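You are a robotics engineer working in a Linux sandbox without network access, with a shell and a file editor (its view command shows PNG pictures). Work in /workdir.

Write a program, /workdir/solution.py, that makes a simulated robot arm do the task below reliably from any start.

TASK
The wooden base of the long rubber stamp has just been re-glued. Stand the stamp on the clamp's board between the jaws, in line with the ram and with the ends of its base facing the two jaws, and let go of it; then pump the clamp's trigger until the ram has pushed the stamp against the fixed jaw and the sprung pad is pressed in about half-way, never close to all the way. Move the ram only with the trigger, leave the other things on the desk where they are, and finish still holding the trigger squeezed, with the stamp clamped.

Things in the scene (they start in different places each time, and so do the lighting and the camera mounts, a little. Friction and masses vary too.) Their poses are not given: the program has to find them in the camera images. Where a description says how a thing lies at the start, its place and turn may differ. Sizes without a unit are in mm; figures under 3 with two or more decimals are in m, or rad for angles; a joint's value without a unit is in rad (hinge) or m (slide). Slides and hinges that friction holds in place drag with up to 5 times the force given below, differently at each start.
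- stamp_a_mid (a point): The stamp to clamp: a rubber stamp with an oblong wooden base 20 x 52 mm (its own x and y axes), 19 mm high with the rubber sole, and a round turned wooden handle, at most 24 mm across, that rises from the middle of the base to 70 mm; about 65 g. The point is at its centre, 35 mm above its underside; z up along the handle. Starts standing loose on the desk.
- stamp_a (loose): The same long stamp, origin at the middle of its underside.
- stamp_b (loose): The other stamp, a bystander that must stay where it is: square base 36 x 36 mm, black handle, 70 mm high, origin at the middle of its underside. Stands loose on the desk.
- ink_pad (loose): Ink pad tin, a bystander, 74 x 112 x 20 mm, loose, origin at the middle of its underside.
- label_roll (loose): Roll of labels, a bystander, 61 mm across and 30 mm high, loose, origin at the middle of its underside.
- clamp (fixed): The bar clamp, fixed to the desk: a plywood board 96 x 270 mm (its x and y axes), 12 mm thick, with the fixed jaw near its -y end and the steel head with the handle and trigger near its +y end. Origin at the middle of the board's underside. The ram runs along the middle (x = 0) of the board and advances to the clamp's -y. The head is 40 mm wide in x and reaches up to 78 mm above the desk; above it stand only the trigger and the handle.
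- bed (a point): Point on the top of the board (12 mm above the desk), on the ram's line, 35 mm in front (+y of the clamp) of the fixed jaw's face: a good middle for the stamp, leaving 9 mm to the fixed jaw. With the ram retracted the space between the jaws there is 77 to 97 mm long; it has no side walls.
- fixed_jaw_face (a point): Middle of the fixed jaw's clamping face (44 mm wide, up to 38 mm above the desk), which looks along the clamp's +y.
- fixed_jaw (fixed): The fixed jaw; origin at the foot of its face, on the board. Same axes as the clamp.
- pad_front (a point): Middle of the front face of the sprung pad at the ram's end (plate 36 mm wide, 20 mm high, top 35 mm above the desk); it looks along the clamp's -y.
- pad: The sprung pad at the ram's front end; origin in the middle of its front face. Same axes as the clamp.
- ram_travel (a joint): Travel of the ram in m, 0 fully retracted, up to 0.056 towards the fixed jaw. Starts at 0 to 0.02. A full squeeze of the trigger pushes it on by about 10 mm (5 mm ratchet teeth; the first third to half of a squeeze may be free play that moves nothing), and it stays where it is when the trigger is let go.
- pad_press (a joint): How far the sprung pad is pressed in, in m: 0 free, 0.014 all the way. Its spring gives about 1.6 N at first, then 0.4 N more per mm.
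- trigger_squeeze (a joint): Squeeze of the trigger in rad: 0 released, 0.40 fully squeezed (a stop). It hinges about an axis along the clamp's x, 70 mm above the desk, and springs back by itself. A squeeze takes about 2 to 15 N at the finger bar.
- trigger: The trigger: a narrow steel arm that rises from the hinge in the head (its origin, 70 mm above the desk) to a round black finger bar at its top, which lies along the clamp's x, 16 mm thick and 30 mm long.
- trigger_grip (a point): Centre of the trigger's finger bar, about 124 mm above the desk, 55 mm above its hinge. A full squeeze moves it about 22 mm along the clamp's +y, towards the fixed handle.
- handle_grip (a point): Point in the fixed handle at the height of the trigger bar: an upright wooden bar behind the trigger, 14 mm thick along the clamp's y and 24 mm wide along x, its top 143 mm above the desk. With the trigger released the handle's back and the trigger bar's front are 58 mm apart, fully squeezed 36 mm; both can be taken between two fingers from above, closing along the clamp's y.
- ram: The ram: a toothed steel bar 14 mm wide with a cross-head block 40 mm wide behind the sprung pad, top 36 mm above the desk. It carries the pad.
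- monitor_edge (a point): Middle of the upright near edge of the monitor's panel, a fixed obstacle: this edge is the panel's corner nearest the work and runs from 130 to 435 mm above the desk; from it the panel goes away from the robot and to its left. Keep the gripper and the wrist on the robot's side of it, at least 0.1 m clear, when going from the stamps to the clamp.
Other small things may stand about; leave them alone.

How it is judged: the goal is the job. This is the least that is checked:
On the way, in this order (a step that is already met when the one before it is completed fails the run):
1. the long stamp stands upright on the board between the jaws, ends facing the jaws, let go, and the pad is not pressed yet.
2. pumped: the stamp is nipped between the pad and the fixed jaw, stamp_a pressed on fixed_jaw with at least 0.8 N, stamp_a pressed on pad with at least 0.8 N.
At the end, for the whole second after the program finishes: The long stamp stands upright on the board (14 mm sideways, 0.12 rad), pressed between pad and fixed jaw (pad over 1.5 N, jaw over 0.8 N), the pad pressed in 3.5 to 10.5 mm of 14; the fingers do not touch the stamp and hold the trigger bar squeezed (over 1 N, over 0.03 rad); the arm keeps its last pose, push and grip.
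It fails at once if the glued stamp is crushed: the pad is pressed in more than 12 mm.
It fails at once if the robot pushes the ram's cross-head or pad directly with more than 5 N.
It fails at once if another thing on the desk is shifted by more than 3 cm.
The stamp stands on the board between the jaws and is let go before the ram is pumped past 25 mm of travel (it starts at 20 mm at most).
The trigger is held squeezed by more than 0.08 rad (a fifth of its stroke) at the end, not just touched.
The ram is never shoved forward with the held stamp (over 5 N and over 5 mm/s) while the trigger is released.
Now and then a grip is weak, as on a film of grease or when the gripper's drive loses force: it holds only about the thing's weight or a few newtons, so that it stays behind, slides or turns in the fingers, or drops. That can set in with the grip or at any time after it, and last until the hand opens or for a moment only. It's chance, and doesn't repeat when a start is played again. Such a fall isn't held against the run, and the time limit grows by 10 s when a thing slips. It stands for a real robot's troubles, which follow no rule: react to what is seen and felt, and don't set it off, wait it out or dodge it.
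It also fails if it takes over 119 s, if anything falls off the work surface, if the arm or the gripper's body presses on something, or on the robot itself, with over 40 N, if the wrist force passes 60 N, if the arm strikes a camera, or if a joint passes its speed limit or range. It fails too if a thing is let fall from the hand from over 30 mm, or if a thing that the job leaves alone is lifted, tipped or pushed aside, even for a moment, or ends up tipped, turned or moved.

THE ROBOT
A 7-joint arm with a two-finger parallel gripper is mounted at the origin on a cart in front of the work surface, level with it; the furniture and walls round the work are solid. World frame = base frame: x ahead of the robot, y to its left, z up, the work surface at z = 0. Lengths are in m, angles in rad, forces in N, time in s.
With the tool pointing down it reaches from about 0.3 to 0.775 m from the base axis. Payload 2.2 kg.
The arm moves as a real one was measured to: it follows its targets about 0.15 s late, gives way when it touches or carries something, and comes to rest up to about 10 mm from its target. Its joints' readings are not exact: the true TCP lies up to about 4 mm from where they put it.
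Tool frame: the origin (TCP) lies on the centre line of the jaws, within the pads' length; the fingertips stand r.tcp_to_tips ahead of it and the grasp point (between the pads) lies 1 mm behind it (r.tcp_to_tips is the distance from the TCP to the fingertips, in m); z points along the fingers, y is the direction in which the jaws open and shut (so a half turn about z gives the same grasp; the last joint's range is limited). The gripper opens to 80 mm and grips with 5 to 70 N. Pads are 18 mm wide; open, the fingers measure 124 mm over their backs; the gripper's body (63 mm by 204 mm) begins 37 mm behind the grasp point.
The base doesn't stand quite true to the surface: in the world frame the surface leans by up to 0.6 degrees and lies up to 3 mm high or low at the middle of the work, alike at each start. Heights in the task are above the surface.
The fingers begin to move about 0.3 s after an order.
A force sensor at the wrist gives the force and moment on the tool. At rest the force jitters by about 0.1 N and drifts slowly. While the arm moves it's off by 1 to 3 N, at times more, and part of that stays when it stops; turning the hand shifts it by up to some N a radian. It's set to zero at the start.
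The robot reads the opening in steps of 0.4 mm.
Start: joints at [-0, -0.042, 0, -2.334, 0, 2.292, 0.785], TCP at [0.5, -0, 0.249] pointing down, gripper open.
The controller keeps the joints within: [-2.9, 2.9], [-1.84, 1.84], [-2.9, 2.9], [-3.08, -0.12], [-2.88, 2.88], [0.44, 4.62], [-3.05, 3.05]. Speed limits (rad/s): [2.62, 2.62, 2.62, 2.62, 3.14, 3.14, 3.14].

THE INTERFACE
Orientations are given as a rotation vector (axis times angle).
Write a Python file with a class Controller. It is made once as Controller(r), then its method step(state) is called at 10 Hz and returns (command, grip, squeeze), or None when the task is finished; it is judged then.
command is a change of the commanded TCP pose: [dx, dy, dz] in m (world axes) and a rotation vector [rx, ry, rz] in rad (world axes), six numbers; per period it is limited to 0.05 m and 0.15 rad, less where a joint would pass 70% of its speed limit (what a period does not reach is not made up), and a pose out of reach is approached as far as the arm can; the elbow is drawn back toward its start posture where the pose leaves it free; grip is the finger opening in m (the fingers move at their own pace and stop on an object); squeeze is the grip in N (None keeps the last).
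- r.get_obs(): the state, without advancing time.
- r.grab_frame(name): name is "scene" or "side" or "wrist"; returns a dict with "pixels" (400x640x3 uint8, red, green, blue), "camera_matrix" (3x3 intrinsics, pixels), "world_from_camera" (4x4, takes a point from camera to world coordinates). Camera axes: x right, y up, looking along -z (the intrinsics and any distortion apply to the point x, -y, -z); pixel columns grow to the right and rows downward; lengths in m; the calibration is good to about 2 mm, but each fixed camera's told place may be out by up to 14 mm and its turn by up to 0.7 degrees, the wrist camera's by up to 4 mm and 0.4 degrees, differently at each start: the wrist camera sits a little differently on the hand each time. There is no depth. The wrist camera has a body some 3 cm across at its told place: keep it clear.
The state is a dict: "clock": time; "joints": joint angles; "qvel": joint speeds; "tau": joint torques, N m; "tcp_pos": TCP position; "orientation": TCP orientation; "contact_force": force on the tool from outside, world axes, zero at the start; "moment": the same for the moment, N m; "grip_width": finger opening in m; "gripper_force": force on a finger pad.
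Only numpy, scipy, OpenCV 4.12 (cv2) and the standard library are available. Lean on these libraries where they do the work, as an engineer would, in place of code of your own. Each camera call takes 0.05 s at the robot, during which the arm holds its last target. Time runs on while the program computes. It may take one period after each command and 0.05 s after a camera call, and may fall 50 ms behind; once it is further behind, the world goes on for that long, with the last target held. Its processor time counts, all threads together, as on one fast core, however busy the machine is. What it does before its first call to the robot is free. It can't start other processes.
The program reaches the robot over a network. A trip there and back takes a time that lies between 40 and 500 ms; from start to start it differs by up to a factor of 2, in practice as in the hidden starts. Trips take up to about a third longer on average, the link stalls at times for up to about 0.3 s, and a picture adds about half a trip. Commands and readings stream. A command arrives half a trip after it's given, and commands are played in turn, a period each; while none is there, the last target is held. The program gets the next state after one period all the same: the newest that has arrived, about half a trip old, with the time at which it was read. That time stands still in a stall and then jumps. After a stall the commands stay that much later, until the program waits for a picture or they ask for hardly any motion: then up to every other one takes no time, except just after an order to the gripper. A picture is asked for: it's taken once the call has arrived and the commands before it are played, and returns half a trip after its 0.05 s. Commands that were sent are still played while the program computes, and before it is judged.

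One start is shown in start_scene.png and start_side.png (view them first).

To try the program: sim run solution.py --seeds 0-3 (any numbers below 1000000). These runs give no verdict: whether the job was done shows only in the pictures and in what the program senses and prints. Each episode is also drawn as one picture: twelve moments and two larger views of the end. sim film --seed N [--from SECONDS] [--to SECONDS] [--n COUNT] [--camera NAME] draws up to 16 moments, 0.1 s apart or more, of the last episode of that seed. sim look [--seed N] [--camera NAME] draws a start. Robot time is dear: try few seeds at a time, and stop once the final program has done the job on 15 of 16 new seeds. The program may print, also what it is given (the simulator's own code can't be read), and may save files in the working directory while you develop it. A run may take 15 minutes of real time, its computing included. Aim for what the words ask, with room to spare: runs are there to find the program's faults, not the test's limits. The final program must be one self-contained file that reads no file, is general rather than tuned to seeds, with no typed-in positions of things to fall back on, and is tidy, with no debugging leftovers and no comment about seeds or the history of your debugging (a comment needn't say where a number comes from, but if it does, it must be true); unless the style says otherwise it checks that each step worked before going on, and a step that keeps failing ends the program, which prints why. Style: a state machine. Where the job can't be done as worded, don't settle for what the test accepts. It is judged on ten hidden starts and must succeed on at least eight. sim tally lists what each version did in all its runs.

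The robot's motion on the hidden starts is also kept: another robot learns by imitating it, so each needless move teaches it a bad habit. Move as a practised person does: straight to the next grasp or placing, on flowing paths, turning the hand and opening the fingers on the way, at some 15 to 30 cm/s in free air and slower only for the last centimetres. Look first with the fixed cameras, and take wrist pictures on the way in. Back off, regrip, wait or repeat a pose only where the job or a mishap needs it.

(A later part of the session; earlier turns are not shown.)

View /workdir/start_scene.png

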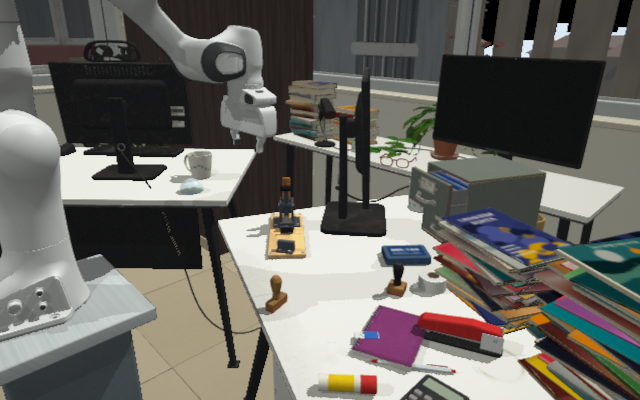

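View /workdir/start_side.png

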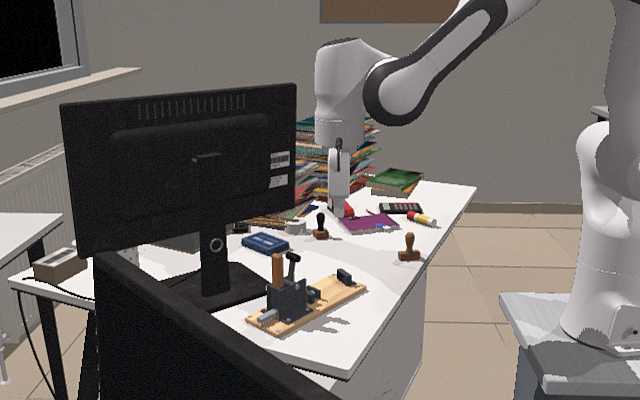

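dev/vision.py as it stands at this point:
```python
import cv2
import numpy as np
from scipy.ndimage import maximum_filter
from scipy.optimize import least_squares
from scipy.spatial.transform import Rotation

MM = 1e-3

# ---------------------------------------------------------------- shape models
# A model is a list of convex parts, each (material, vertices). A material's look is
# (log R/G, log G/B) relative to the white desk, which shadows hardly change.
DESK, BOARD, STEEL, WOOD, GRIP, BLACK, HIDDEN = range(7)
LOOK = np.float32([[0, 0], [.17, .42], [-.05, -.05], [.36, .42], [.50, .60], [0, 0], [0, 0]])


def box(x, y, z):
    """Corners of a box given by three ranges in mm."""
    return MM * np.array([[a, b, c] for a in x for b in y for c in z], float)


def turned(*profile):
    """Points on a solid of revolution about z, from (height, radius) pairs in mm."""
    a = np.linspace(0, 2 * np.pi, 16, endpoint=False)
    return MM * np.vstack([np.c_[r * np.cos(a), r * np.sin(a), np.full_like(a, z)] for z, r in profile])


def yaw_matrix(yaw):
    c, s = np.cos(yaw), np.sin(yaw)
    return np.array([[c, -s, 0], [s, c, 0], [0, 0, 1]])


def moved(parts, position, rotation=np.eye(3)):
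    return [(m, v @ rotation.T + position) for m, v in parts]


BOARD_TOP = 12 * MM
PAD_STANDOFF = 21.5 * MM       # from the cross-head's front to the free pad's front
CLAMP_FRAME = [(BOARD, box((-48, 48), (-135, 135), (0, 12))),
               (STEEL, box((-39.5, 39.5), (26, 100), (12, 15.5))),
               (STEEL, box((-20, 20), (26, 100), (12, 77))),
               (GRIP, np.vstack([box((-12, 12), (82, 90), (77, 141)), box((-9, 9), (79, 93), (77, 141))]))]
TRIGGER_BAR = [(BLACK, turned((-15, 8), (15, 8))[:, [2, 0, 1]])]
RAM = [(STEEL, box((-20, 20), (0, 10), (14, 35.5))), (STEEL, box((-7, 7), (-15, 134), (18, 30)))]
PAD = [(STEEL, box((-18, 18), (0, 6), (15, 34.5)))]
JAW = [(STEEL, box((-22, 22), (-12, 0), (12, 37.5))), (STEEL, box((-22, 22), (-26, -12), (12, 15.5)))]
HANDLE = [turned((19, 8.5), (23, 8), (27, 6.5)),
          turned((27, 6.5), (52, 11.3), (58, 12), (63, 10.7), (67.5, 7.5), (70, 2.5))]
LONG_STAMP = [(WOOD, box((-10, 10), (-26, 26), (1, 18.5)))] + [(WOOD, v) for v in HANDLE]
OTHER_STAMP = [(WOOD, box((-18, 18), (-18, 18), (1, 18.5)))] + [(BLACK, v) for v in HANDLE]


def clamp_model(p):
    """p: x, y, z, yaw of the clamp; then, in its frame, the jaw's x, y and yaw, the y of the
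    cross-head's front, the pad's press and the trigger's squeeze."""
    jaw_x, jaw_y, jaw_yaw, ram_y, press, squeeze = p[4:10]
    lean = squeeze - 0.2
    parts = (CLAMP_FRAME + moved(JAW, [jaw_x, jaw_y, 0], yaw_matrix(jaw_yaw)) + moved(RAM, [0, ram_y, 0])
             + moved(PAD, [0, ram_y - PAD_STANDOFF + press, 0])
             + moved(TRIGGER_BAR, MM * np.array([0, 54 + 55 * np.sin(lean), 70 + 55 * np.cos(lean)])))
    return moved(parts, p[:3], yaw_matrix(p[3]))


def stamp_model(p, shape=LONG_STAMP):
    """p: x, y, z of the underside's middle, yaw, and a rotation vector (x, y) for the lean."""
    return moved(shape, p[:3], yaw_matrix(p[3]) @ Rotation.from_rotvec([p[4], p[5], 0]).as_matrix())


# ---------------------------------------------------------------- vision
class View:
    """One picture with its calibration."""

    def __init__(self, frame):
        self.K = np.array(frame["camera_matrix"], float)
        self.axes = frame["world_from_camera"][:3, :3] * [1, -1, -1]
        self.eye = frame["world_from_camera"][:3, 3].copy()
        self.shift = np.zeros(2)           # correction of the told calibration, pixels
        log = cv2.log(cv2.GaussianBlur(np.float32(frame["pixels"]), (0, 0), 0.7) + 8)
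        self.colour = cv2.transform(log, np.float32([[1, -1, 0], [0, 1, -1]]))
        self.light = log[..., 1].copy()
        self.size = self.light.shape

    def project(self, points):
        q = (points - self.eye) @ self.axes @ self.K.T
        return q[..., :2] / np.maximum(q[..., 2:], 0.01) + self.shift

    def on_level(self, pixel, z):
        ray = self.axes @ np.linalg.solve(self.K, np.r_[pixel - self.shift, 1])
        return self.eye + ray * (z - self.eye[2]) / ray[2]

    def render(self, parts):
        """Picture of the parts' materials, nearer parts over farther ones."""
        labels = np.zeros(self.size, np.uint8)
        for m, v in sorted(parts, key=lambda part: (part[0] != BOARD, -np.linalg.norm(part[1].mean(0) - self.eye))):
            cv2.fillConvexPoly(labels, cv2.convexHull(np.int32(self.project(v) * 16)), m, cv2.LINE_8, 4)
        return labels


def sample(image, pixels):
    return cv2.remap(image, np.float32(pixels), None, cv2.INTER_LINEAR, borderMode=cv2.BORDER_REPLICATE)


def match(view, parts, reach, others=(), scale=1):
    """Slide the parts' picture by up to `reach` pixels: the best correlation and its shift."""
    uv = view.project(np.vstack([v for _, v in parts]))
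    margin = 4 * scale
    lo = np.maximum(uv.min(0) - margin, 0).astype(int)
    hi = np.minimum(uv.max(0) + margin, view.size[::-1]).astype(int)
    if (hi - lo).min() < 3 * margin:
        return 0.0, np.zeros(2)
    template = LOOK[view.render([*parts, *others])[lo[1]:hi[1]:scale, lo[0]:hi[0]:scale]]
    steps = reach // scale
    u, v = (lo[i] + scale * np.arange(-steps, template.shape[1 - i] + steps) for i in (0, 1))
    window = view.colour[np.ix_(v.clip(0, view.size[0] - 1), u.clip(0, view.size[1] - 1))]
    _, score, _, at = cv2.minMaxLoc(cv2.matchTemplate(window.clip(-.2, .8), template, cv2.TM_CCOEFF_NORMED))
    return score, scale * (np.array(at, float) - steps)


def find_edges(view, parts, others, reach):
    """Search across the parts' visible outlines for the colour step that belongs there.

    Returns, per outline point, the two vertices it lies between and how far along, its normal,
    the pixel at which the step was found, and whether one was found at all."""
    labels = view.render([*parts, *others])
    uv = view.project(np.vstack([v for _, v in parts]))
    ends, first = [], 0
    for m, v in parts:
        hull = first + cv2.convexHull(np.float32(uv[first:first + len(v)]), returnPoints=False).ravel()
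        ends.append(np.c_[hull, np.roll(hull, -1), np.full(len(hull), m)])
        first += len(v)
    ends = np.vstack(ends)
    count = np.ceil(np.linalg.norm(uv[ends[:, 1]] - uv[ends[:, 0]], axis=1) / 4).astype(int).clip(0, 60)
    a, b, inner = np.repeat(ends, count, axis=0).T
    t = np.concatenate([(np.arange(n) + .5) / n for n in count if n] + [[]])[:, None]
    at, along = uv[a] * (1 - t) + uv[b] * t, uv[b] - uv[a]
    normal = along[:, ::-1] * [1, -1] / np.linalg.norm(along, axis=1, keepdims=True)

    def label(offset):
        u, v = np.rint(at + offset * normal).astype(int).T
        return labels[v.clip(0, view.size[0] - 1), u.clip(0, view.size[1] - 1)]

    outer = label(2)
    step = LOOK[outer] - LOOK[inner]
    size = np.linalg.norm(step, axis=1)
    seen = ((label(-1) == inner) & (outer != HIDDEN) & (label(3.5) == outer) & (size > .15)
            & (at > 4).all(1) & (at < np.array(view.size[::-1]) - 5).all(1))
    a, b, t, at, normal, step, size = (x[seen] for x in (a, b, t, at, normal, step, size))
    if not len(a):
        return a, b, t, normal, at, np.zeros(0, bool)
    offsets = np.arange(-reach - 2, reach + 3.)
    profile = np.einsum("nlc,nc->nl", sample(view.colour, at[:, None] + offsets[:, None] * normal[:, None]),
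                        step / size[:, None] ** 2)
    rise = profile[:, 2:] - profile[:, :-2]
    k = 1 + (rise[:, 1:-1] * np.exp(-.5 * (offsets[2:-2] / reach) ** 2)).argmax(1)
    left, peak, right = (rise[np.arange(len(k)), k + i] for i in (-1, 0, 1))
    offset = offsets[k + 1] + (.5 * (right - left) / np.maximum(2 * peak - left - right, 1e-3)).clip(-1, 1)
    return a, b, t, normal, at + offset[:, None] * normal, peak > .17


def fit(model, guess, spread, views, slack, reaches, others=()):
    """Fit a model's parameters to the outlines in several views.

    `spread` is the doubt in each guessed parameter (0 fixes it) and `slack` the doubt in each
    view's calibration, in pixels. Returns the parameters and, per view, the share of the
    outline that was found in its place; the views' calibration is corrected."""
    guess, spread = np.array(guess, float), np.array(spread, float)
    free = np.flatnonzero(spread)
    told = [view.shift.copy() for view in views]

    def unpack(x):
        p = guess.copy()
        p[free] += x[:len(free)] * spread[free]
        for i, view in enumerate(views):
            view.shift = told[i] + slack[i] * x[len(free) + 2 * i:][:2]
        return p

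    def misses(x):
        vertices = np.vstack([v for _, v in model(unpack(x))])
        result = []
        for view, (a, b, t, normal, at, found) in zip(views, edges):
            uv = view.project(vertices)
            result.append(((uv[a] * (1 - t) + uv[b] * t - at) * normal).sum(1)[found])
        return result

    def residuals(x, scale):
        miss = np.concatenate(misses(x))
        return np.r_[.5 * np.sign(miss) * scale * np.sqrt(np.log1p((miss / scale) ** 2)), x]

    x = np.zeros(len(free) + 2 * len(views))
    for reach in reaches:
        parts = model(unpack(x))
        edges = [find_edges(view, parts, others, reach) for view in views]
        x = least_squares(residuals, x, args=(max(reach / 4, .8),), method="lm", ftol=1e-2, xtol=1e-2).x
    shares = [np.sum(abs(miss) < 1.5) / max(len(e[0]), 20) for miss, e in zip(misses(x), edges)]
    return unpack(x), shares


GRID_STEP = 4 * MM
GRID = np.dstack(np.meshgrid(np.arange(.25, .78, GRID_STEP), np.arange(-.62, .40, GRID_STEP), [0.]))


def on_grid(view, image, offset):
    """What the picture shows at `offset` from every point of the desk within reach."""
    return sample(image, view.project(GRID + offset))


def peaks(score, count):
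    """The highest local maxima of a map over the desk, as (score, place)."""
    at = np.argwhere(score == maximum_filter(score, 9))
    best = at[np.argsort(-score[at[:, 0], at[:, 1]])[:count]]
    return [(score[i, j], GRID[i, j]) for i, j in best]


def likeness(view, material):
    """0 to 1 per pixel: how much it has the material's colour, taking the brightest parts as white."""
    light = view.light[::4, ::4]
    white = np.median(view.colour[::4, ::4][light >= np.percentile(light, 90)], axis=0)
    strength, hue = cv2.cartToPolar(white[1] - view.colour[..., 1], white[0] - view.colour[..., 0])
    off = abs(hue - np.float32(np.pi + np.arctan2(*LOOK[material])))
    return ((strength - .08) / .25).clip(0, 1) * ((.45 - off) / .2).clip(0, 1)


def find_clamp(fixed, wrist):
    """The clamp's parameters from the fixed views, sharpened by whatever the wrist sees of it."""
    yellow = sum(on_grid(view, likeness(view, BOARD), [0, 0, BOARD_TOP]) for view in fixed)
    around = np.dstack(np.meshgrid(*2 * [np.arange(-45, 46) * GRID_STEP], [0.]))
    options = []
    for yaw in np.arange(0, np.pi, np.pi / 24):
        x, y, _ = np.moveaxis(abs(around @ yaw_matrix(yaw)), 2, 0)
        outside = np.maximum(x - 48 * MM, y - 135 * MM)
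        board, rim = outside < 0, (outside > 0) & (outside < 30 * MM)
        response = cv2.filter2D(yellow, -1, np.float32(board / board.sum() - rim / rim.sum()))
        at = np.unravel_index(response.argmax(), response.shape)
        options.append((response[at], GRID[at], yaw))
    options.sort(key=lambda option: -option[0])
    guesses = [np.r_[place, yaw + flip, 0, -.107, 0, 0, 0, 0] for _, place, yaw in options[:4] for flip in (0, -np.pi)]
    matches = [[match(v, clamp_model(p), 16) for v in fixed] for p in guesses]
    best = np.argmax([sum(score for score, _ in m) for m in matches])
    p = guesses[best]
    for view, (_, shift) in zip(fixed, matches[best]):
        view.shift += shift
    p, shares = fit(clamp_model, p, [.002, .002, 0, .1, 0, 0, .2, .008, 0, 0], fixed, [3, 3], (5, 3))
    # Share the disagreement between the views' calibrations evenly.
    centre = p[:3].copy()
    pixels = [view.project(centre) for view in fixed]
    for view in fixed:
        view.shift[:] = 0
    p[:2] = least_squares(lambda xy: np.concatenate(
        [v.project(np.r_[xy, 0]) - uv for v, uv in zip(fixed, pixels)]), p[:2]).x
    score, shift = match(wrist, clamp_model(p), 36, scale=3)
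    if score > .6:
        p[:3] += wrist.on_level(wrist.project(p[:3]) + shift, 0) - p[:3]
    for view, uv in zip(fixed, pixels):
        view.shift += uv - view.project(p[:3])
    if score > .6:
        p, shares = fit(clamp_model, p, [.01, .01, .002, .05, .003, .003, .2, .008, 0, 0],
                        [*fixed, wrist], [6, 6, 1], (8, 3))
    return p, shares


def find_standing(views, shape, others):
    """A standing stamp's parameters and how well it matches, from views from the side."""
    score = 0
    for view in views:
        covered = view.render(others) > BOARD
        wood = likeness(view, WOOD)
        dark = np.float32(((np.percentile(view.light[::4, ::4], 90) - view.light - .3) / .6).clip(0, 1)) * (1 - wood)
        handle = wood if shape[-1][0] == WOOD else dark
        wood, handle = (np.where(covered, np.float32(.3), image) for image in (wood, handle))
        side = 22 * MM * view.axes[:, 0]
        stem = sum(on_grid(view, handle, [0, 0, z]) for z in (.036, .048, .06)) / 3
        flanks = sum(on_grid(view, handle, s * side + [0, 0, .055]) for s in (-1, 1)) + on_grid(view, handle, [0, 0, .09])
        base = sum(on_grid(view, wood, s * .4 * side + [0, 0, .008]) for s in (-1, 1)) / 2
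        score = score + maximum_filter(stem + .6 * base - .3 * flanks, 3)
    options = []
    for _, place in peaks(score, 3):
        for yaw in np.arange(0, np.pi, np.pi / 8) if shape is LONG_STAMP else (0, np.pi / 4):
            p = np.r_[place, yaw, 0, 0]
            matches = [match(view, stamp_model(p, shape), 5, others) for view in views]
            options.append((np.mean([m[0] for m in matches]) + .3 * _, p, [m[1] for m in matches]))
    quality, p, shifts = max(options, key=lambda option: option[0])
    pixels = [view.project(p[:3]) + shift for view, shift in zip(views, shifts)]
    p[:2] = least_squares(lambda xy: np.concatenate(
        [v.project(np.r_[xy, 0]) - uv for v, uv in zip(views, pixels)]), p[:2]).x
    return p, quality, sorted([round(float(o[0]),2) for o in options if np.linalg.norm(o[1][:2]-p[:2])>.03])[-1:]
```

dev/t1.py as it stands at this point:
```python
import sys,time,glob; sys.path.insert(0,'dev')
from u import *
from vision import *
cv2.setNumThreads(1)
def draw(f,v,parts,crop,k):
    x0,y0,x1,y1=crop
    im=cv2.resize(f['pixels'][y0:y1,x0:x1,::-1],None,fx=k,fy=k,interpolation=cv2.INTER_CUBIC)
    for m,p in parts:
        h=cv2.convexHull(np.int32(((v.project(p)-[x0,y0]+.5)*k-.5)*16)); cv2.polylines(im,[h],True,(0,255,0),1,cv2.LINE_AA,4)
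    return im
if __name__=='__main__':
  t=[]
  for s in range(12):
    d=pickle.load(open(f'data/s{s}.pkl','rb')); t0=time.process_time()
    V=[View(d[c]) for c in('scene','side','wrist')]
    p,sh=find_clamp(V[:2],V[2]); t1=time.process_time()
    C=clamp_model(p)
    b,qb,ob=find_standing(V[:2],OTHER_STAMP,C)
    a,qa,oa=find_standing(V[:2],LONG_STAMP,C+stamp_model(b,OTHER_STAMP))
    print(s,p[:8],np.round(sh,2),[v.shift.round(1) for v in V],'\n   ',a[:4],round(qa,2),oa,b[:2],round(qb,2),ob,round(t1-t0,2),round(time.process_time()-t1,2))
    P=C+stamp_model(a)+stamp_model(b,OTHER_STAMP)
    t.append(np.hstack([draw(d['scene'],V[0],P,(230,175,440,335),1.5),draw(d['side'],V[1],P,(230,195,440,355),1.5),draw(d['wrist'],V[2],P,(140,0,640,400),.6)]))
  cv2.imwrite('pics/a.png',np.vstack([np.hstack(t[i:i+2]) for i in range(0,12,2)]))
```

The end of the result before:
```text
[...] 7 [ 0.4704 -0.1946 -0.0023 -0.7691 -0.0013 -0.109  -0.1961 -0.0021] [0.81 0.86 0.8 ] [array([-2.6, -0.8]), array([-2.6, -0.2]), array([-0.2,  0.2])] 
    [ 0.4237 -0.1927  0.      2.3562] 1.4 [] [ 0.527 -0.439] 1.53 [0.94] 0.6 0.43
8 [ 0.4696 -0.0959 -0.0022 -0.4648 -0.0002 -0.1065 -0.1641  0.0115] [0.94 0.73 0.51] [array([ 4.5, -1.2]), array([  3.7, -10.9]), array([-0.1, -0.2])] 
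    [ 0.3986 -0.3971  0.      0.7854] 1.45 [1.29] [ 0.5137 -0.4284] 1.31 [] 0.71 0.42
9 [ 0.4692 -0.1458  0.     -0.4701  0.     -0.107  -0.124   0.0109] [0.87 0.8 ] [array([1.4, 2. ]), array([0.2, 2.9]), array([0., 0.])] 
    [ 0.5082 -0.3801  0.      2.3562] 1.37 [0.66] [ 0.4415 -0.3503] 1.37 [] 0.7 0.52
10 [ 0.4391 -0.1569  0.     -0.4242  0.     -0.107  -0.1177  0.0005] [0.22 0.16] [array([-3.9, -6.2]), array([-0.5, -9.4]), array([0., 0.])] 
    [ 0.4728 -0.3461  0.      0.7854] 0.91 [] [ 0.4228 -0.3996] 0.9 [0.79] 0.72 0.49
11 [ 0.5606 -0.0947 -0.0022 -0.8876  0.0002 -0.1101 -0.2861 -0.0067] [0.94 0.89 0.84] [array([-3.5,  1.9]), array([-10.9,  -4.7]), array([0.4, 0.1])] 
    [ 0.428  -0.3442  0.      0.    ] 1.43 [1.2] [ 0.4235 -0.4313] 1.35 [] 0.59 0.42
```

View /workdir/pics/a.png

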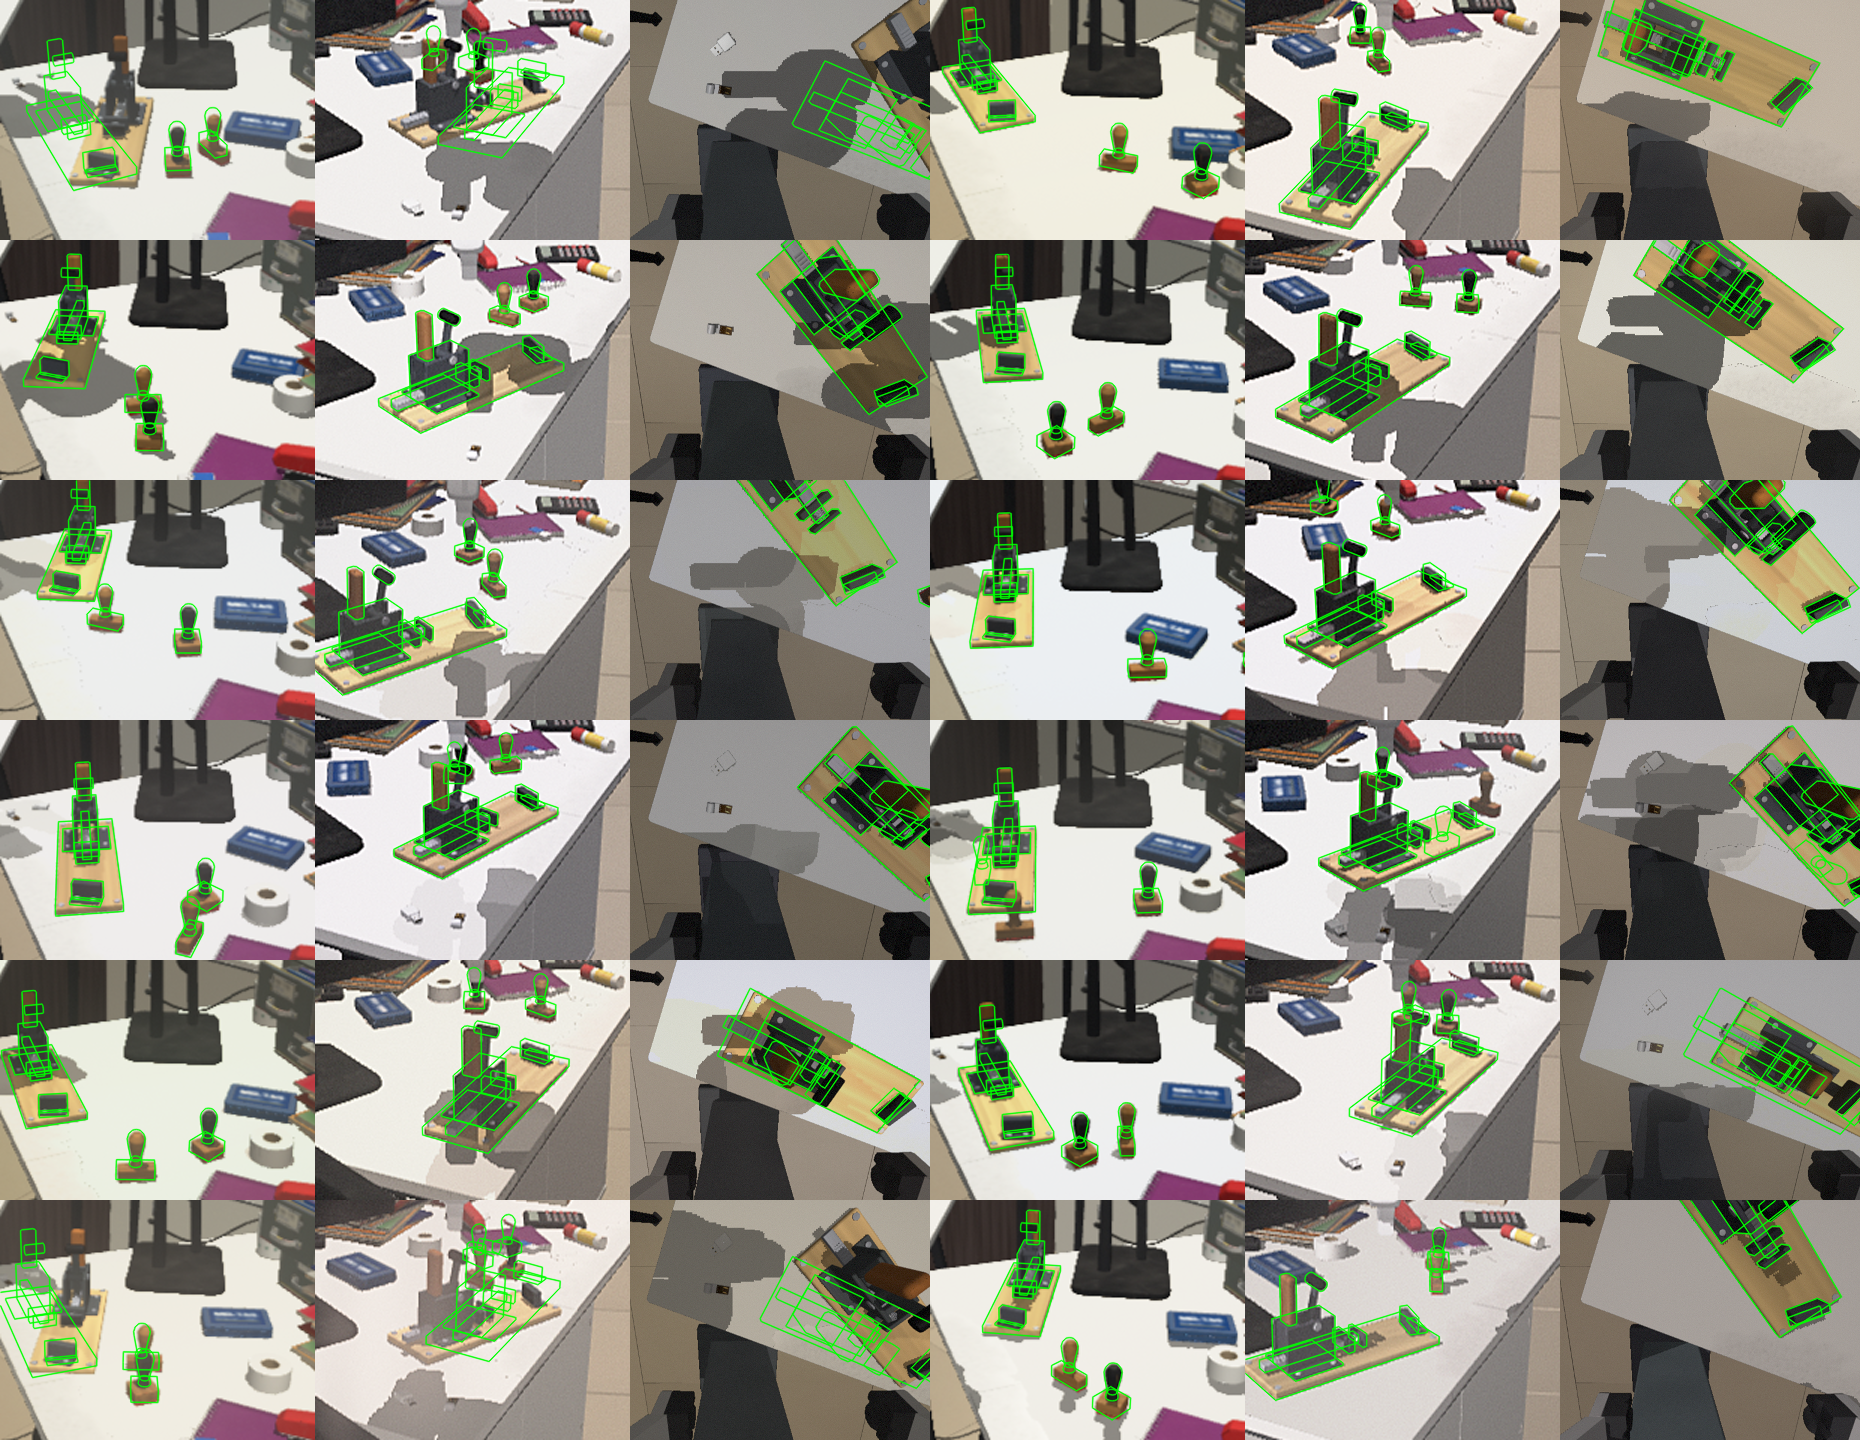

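```bash
cd /workdir; python3 - <<'E'
s=open('dev/vision.py').read()
a=s.index('    def render'); b=s.index('def find_edges')
s=s[:a]+'''    def render(self, parts, corner=(0, 0), size=None, scale=1):
        """Picture of the parts' materials, nearer parts over farther ones."""
        labels = np.zeros(size or self.size, np.uint8)
        if parts:
            vertices = np.vstack([v for _, v in parts])
            first = np.cumsum([0] + [len(v) for _, v in parts])
            pixels = np.int32((self.project(vertices) - corner) * (16 / scale))
            distance = np.add.reduceat(np.linalg.norm(vertices - self.eye, axis=1), first[:-1]) / np.diff(first)
            for i in np.argsort(-distance - [m == BOARD for m, _ in parts]):
                cv2.fillConvexPoly(labels, cv2.convexHull(pixels[first[i]:first[i + 1]]), parts[i][0], cv2.LINE_8, 4)
        return labels


def sample(image, pixels):
    return cv2.remap(image, np.float32(pixels), None, cv2.INTER_LINEAR, borderMode=cv2.BORDER_REPLICATE)


def match(view, parts, reach, others=(), scale=1):
    """Slide the parts' picture by up to `reach` pixels: the best correlation and its shift."""
    uv = view.project(np.vstack([v for _, v in parts]))
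    lo = np.maximum(uv.min(0) - 4 * scale, 0).astype(int)
    columns, rows = (np.minimum(uv.max(0) + 4 * scale, view.size[::-1]).astype(int) - lo) // scale
    if min(columns, rows) < 10:
        return 0.0, np.zeros(2)
    template = LOOK.take(view.render([*parts, *others], lo, (rows, columns), scale), axis=0)
    steps = reach // scale
    window = cv2.warpAffine(view.colour, np.c_[scale * np.eye(2), lo - steps * scale],
                            (columns + 2 * steps, rows + 2 * steps), flags=cv2.WARP_INVERSE_MAP,
                            borderMode=cv2.BORDER_REPLICATE)
    _, score, _, at = cv2.minMaxLoc(cv2.matchTemplate(window.clip(-.2, .8), template, cv2.TM_CCOEFF_NORMED))
    return score * (template.std() > .02), scale * (np.array(at, float) - steps)


'''+s[b:]
a=s.index('def find_clamp')
s=s[:a]+'''def locate(views, pixels, guess):
    """The point at the guess's height that best explains one pixel in each view."""
    def miss(xy):
        return np.concatenate([view.project(np.r_[xy, guess[2]]) - uv for view, uv in zip(views, pixels)])
    return np.r_[least_squares(miss, guess[:2], method="lm").x, guess[2]]


def find_clamp(fixed):
    """The clamp's parameters from the fixed views, and the share of its outline found."""
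    yellow = sum(on_grid(view, likeness(view, BOARD), [0, 0, BOARD_TOP]) for view in fixed)[::2, ::2]
    around = np.dstack(np.meshgrid(*2 * [np.arange(-21, 22) * 2 * GRID_STEP], [0.]))
    options = []
    for yaw in np.arange(-np.pi, np.pi, np.pi / 20):
        x, y, _ = np.moveaxis(around @ yaw_matrix(yaw), 2, 0) / MM
        outside = np.maximum(abs(x) - 48, abs(y) - 135)
        head = (abs(x) < 30) & (y > 10) & (y < 110)
        bare, rest = (outside < 0) & ~head, head | (outside > 4) & (outside < 24)
        response = cv2.filter2D(yellow, -1, np.float32(bare / bare.sum() - rest / rest.sum()))
        at = np.unravel_index(response.argmax(), response.shape)
        options.append((response[at], np.r_[GRID[::2, ::2][at], yaw, CLAMP_AT_REST]))
    guesses = [p for _, p in sorted(options, key=lambda option: -option[0])[:14]]
    matches = [[match(view, clamp_model(p), 20, scale=2) for view in fixed] for p in guesses]
    best = np.argmax([sum(score for score, _ in m) for m in matches])
    for view, (_, shift) in zip(fixed, matches[best]):
        view.shift = shift
    p, shares = fit(clamp_model, guesses[best], [0, 0, 0, .1, 0, 0, 0, .008, 0, 0], fixed, [4, 4], (6, 4, 2))
    pixels = [view.project(p[:3]) for view in fixed]
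    for view in fixed:
        view.shift = np.zeros(2)
    p[:3] = locate(fixed, pixels, p[:3])
    for view, uv in zip(fixed, pixels):
        view.shift = uv - view.project(p[:3])
    return p, max(shares)


def refine_clamp(wrist, p, reach, others=()):
    """The clamp's parameters from a wrist view, if they are at most `reach` pixels out."""
    p = p.copy()
    middle = p[:3] + [0, 0, .02]
    _, shift = match(wrist, clamp_model(p), reach, others, scale=4)
    seen = np.clip(wrist.project(middle), 0, wrist.size[::-1])
    p[:3] += wrist.on_level(seen + shift, middle[2]) - wrist.on_level(seen, middle[2])
    p, (share,) = fit(clamp_model, p, [.01, .01, .002, .05, .001, .002, .05, .006, 0, 0], [wrist], [0], (12, 6, 3), others)
    return p, share


def find_standing(views, shape, clamp, others=()):
    """A standing stamp's parameters and how well it matches, from the fixed views."""
    others = [*clamp_model(clamp), *others]
    score = 0
    for view in views:
        wood = likeness(view, WOOD)
        dark = ((np.percentile(view.light[::4, ::4], 90) - view.light - .3) / .6).clip(0, 1) * (1 - wood)
        handle = wood if shape is LONG_STAMP else np.float32(dark)
        covered = cv2.dilate(view.render(others), None) > 0
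        wood, handle = (np.where(covered, np.float32(.3), image) for image in (wood, handle))
        side = 22 * MM * view.axes[:, 0]
        stem = sum(on_grid(view, handle, [0, 0, z]) for z in (.036, .048, .06)) / 3
        flanks = sum(on_grid(view, handle, offset) for offset in (side + [0, 0, .055], -side + [0, 0, .055], [0, 0, .09]))
        base = sum(on_grid(view, wood, s * .4 * side + [0, 0, .008]) for s in (-1, 1)) / 2
        score = score + maximum_filter(stem + .6 * base - .3 * flanks, 3)
    options = []
    for strength, place in peaks(score, 3):
        for yaw in np.arange(0, np.pi, np.pi / 10) if shape is LONG_STAMP else (0, np.pi / 4):
            p = np.r_[place, yaw, 0, 0]
            scores, shifts = zip(*(match(view, stamp_model(p, shape), 5, others) for view in views))
            options.append((np.mean(scores) + .3 * strength, p, shifts))
    quality, p, shifts = max(options, key=lambda option: option[0])
    p[:3] = locate(views, [view.project(p[:3]) + shift for view, shift in zip(views, shifts)], p[:3])
    return p, quality, sorted([round(float(o[0]),2) for o in options if np.linalg.norm(o[1][:2]-p[:2])>.03])[-1:]


def find_monitor_edge(views):
    """Where the panel's near edge stands: dark on the side it runs off to, lighter on the other."""
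    score = 0
    for view in views:
        light = np.minimum(view.light, np.percentile(view.light[::4, ::4], 50))
        side = 8 * MM * view.axes[:, 0]
        sides = [np.array([on_grid(view, light, s * side + [0, 0, z]) for z in np.linspace(.15, .42, 8)])
                 for s in (-2, 0, 2)]
        score = score + (np.maximum(sides[0], sides[2]) - sides[1]).clip(0, .5).mean(0)
    return peaks(score,3)
'''
s=s.replace("CLAMP_FRAME = [","CLAMP_AT_REST = (0, -.109, -.28, .002, 0, 0)\nCLAMP_FRAME = [")
open('dev/vision.py','w').write(s)
s=open('dev/t1.py').read()
s=s.replace("p,sh=find_clamp(V[:2],V[2]);","""p0,sh=find_clamp(V[:2]); p,sh2=refine_clamp(V[2],p0,64); sh=[sh,sh2]
    for v in V[:2]: v.shift+=v.project(p0[:3])-v.project(p[:3])
    print((p-p0)[:4],find_monitor_edge(V[:2]));""").replace("OTHER_STAMP,C)","OTHER_STAMP,p)").replace("LONG_STAMP,C+","LONG_STAMP,p,")
open('dev/t1.py','w').write(s)
E
export OPENBLAS_NUM_THREADS=1; python3 dev/t1.py
```

View /workdir/pics/a.png

```text
[-0.0056 -0.0161 -0.0027  0.0017] [(np.float32(1.0), array([ 0.614, -0.32 ,  0.   ])), (np.float32(1.0), array([ 0.614, -0.316,  0.   ])), (np.float32(1.0), array([ 0.618, -0.316,  0.   ]))]
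0 [ 0.4797 -0.2513 -0.0027 -0.8872  0.     -0.109  -0.28    0.0036] [0.91 0.83] [array([ 0. , -5.3]), array([-0. ,  5.5]), array([0., 0.])] 
    [ 0.5412 -0.4005  0.      2.8274] 1.47 [0.67] [ 0.477  -0.3868] 1.41 [] 0.72 0.43
[ 0.      0.0065 -0.0019  0.0048] [(np.float32(1.0), array([ 0.61 , -0.308,  0.   ])), (np.float32(1.0), array([ 0.614, -0.304,  0.   ])), (np.float32(0.87500006), array([ 0.606, -0.248,  0.   ]))]
1 [ 0.5357 -0.0345 -0.0019 -0.3723 -0.0006 -0.1094 -0.314   0.0008] [0.93 0.91] [array([ 1.8, -2.2]), array([ 0.9, -3.1]), array([0., 0.])] 
    [ 0.5213 -0.3724  0.      0.3142] 1.76 [0.79] [ 0.5564 -0.4909] 1.5 [1.33] 0.77 0.44
[-0.0115 -0.0279 -0.0025 -0.0038] [(np.float32(0.97535276), array([ 0.61 , -0.312,  0.   ])), (np.float32(0.84261435), array([ 0.606, -0.252,  0.   ])), (np.float32(0.7698613), array([ 0.426, -0.46 ,  0.   ]))]
2 [ 0.4964 -0.1304 -0.0025 -0.8513 -0.0001 -0.111  -0.2919  0.0074] [0.87 0.87] [array([-4.5, -3.1]), array([-6.9,  5.2]), array([0., 0.])] 
    [ 0.45   -0.3591  0.      0.9425] 1.56 [] [ 0.396  -0.4239] 1.2 [0.51] 0.82 0.62
[ 0.0039  0.0053 -0.0014  0.0086] [(np.float32(0.9741491), array([ 0.614, -0.304,  0.   ])), (np.float32(0.82428694), array([ 0.606, -0.244,  0.   ])), (np.float32(0.74219364), array([ 0.602, -0.196,  0.   ]))]
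3 [ 0.5313 -0.0775 -0.0014 -0.5783 -0.0002 -0.1102 -0.292  -0.0024] [0.92 0.91] [array([-3.1,  0.3]), array([ 0.4, -5.3]), array([0., 0.])] 
    [ 0.4749 -0.3816  0.      1.5708] 1.63 [] [ 0.385  -0.3714] 1.48 [] 1.04 0.68
[ 0.0034 -0.0122 -0.0035 -0.0064] [(np.float32(0.9686035), array([ 0.618, -0.304,  0.   ])), (np.float32(0.875), array([ 0.614, -0.236,  0.   ])), (np.float32(0.875), array([ 0.61 , -0.244,  0.   ]))]
4 [ 0.5765 -0.0696 -0.0035 -0.8574  0.0002 -0.1094 -0.2843 -0.0052] [0.96 0.82] [array([-4.9, -1.7]), array([0.3, 0.5]), array([0., 0.])] 
    [ 0.4658 -0.2645  0.      0.6283] 1.58 [] [ 0.5128 -0.3912] 1.48 [0.62] 1.05 0.67
[ 0.0034 -0.0043 -0.0031 -0.0056] [(np.float32(0.9647816), array([ 0.614, -0.308,  0.   ])), (np.float32(0.875), array([ 0.61 , -0.248,  0.   ])), (np.float32(0.875), array([ 0.606, -0.248,  0.   ]))]
5 [ 0.5262 -0.1149 -0.0031 -0.7478  0.     -0.1102 -0.298   0.0121] [0.84 0.87] [array([-2.8, -0.9]), array([ 1., -1.]), array([0., 0.])] 
    [ 0.5242 -0.4254  0.      0.6283] 1.74 [] [ 0.6386 -0.5364] 0.97 [] 1.11 0.66
[ 0.0002 -0.0158 -0.0015 -0.003 ] [(np.float32(0.92919576), array([ 0.61 , -0.308,  0.   ])), (np.float32(0.8125), array([ 0.606, -0.24 ,  0.   ])), (np.float32(0.8125), array([ 0.602, -0.244,  0.   ]))]
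6 [ 0.4751 -0.1963 -0.0015 -0.6906  0.0001 -0.1091 -0.2796  0.0007] [0.94 0.78] [array([-4.1, -6.9]), array([1.6, 0.1]), array([0., 0.])] 
    [ 0.4329 -0.4458  0.      1.885 ] 1.42 [] [ 0.5185 -0.4014] 1.63 [] 1.01 0.64
[-0.0021 -0.0068 -0.0025  0.0051] [(np.float32(0.9599077), array([ 0.614, -0.308,  0.   ])), (np.float32(0.8526533), array([ 0.606, -0.252,  0.   ])), (np.float32(0.7879058), array([ 0.598, -0.14 ,  0.   ]))]
7 [ 0.4703 -0.1944 -0.0025 -0.7692 -0.0003 -0.1102 -0.2695 -0.0023] [0.87 0.79] [array([-2.5, -0.7]), array([-2.3, -0.6]), array([0., 0.])] 
    [ 0.3517 -0.3476  0.      0.9425] 1.22 [0.69] [ 0.53   -0.4362] 1.51 [] 0.92 0.6
[ 0.0022  0.0207 -0.0013  0.0002] [(np.float32(0.85181665), array([ 0.61, -0.3 ,  0.  ])), (np.float32(0.842952), array([ 0.606, -0.24 ,  0.   ])), (np.float32(0.6937566), array([ 0.598, -0.18 ,  0.   ]))]
8 [ 0.4668 -0.1014 -0.0013 -0.4647 -0.0007 -0.1114 -0.2927  0.0105] [0.87 0.87] [array([ 4. , -2.2]), array([ 2.1, -8.5]), array([0., 0.])] 
    [ 0.3934 -0.4018  0.      0.9425] 1.45 [0.72] [ 0.5092 -0.4339] 1.41 [0.68] 0.93 0.6
[-0.014  -0.0478 -0.0022 -0.0016] [(np.float32(0.945187), array([ 0.61 , -0.316,  0.   ])), (np.float32(0.8523773), array([ 0.606, -0.26 ,  0.   ])), (np.float32(0.7747411), array([ 0.626, -0.476,  0.   ]))]
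9 [ 0.4533 -0.1969 -0.0022 -0.4669  0.     -0.109  -0.28    0.0115] [0.76 0.56] [array([-7.4, -7.6]), array([-6.5, 11.2]), array([0., 0.])] 
    [ 0.4911 -0.4199  0.      2.1991] 1.35 [0.65] [ 0.4255 -0.3905] 1.34 [] 0.99 0.59
[-0.0107 -0.0193 -0.0051  0.0027] [(np.float32(0.9083742), array([ 0.614, -0.304,  0.   ])), (np.float32(0.8517369), array([ 0.606, -0.244,  0.   ])), (np.float32(0.73714095), array([ 0.598, -0.196,  0.   ]))]
10 [ 0.4661 -0.1842 -0.0051 -0.8138 -0.0004 -0.1097 -0.2885  0.0051] [0.93 0.8 ] [array([ 0.6, -8.6]), array([-2.5,  2.9]), array([0., 0.])] 
    [ 0.4646 -0.348   0.      0.6283] 1.33 [0.62] [ 0.4075 -0.3975] 1.29 [] 0.94 0.61
[-0.0124 -0.0043 -0.0028 -0.0009] [(np.float32(0.8697754), array([ 0.61 , -0.308,  0.   ])), (np.float32(0.83150023), array([ 0.602, -0.248,  0.   ])), (np.float32(0.7316032), array([ 0.446, -0.392,  0.   ]))]
11 [ 0.5606 -0.0951 -0.0028 -0.8865  0.0002 -0.1107 -0.2875 -0.007 ] [0.95 0.83] [array([-3.6,  1.9]), array([-10.3,  -5.1]), array([0., 0.])] 
    [ 0.4287 -0.344   0.      0.    ] 1.38 [0.62] [ 0.424  -0.4314] 1.34 [] 0.84 0.45
```

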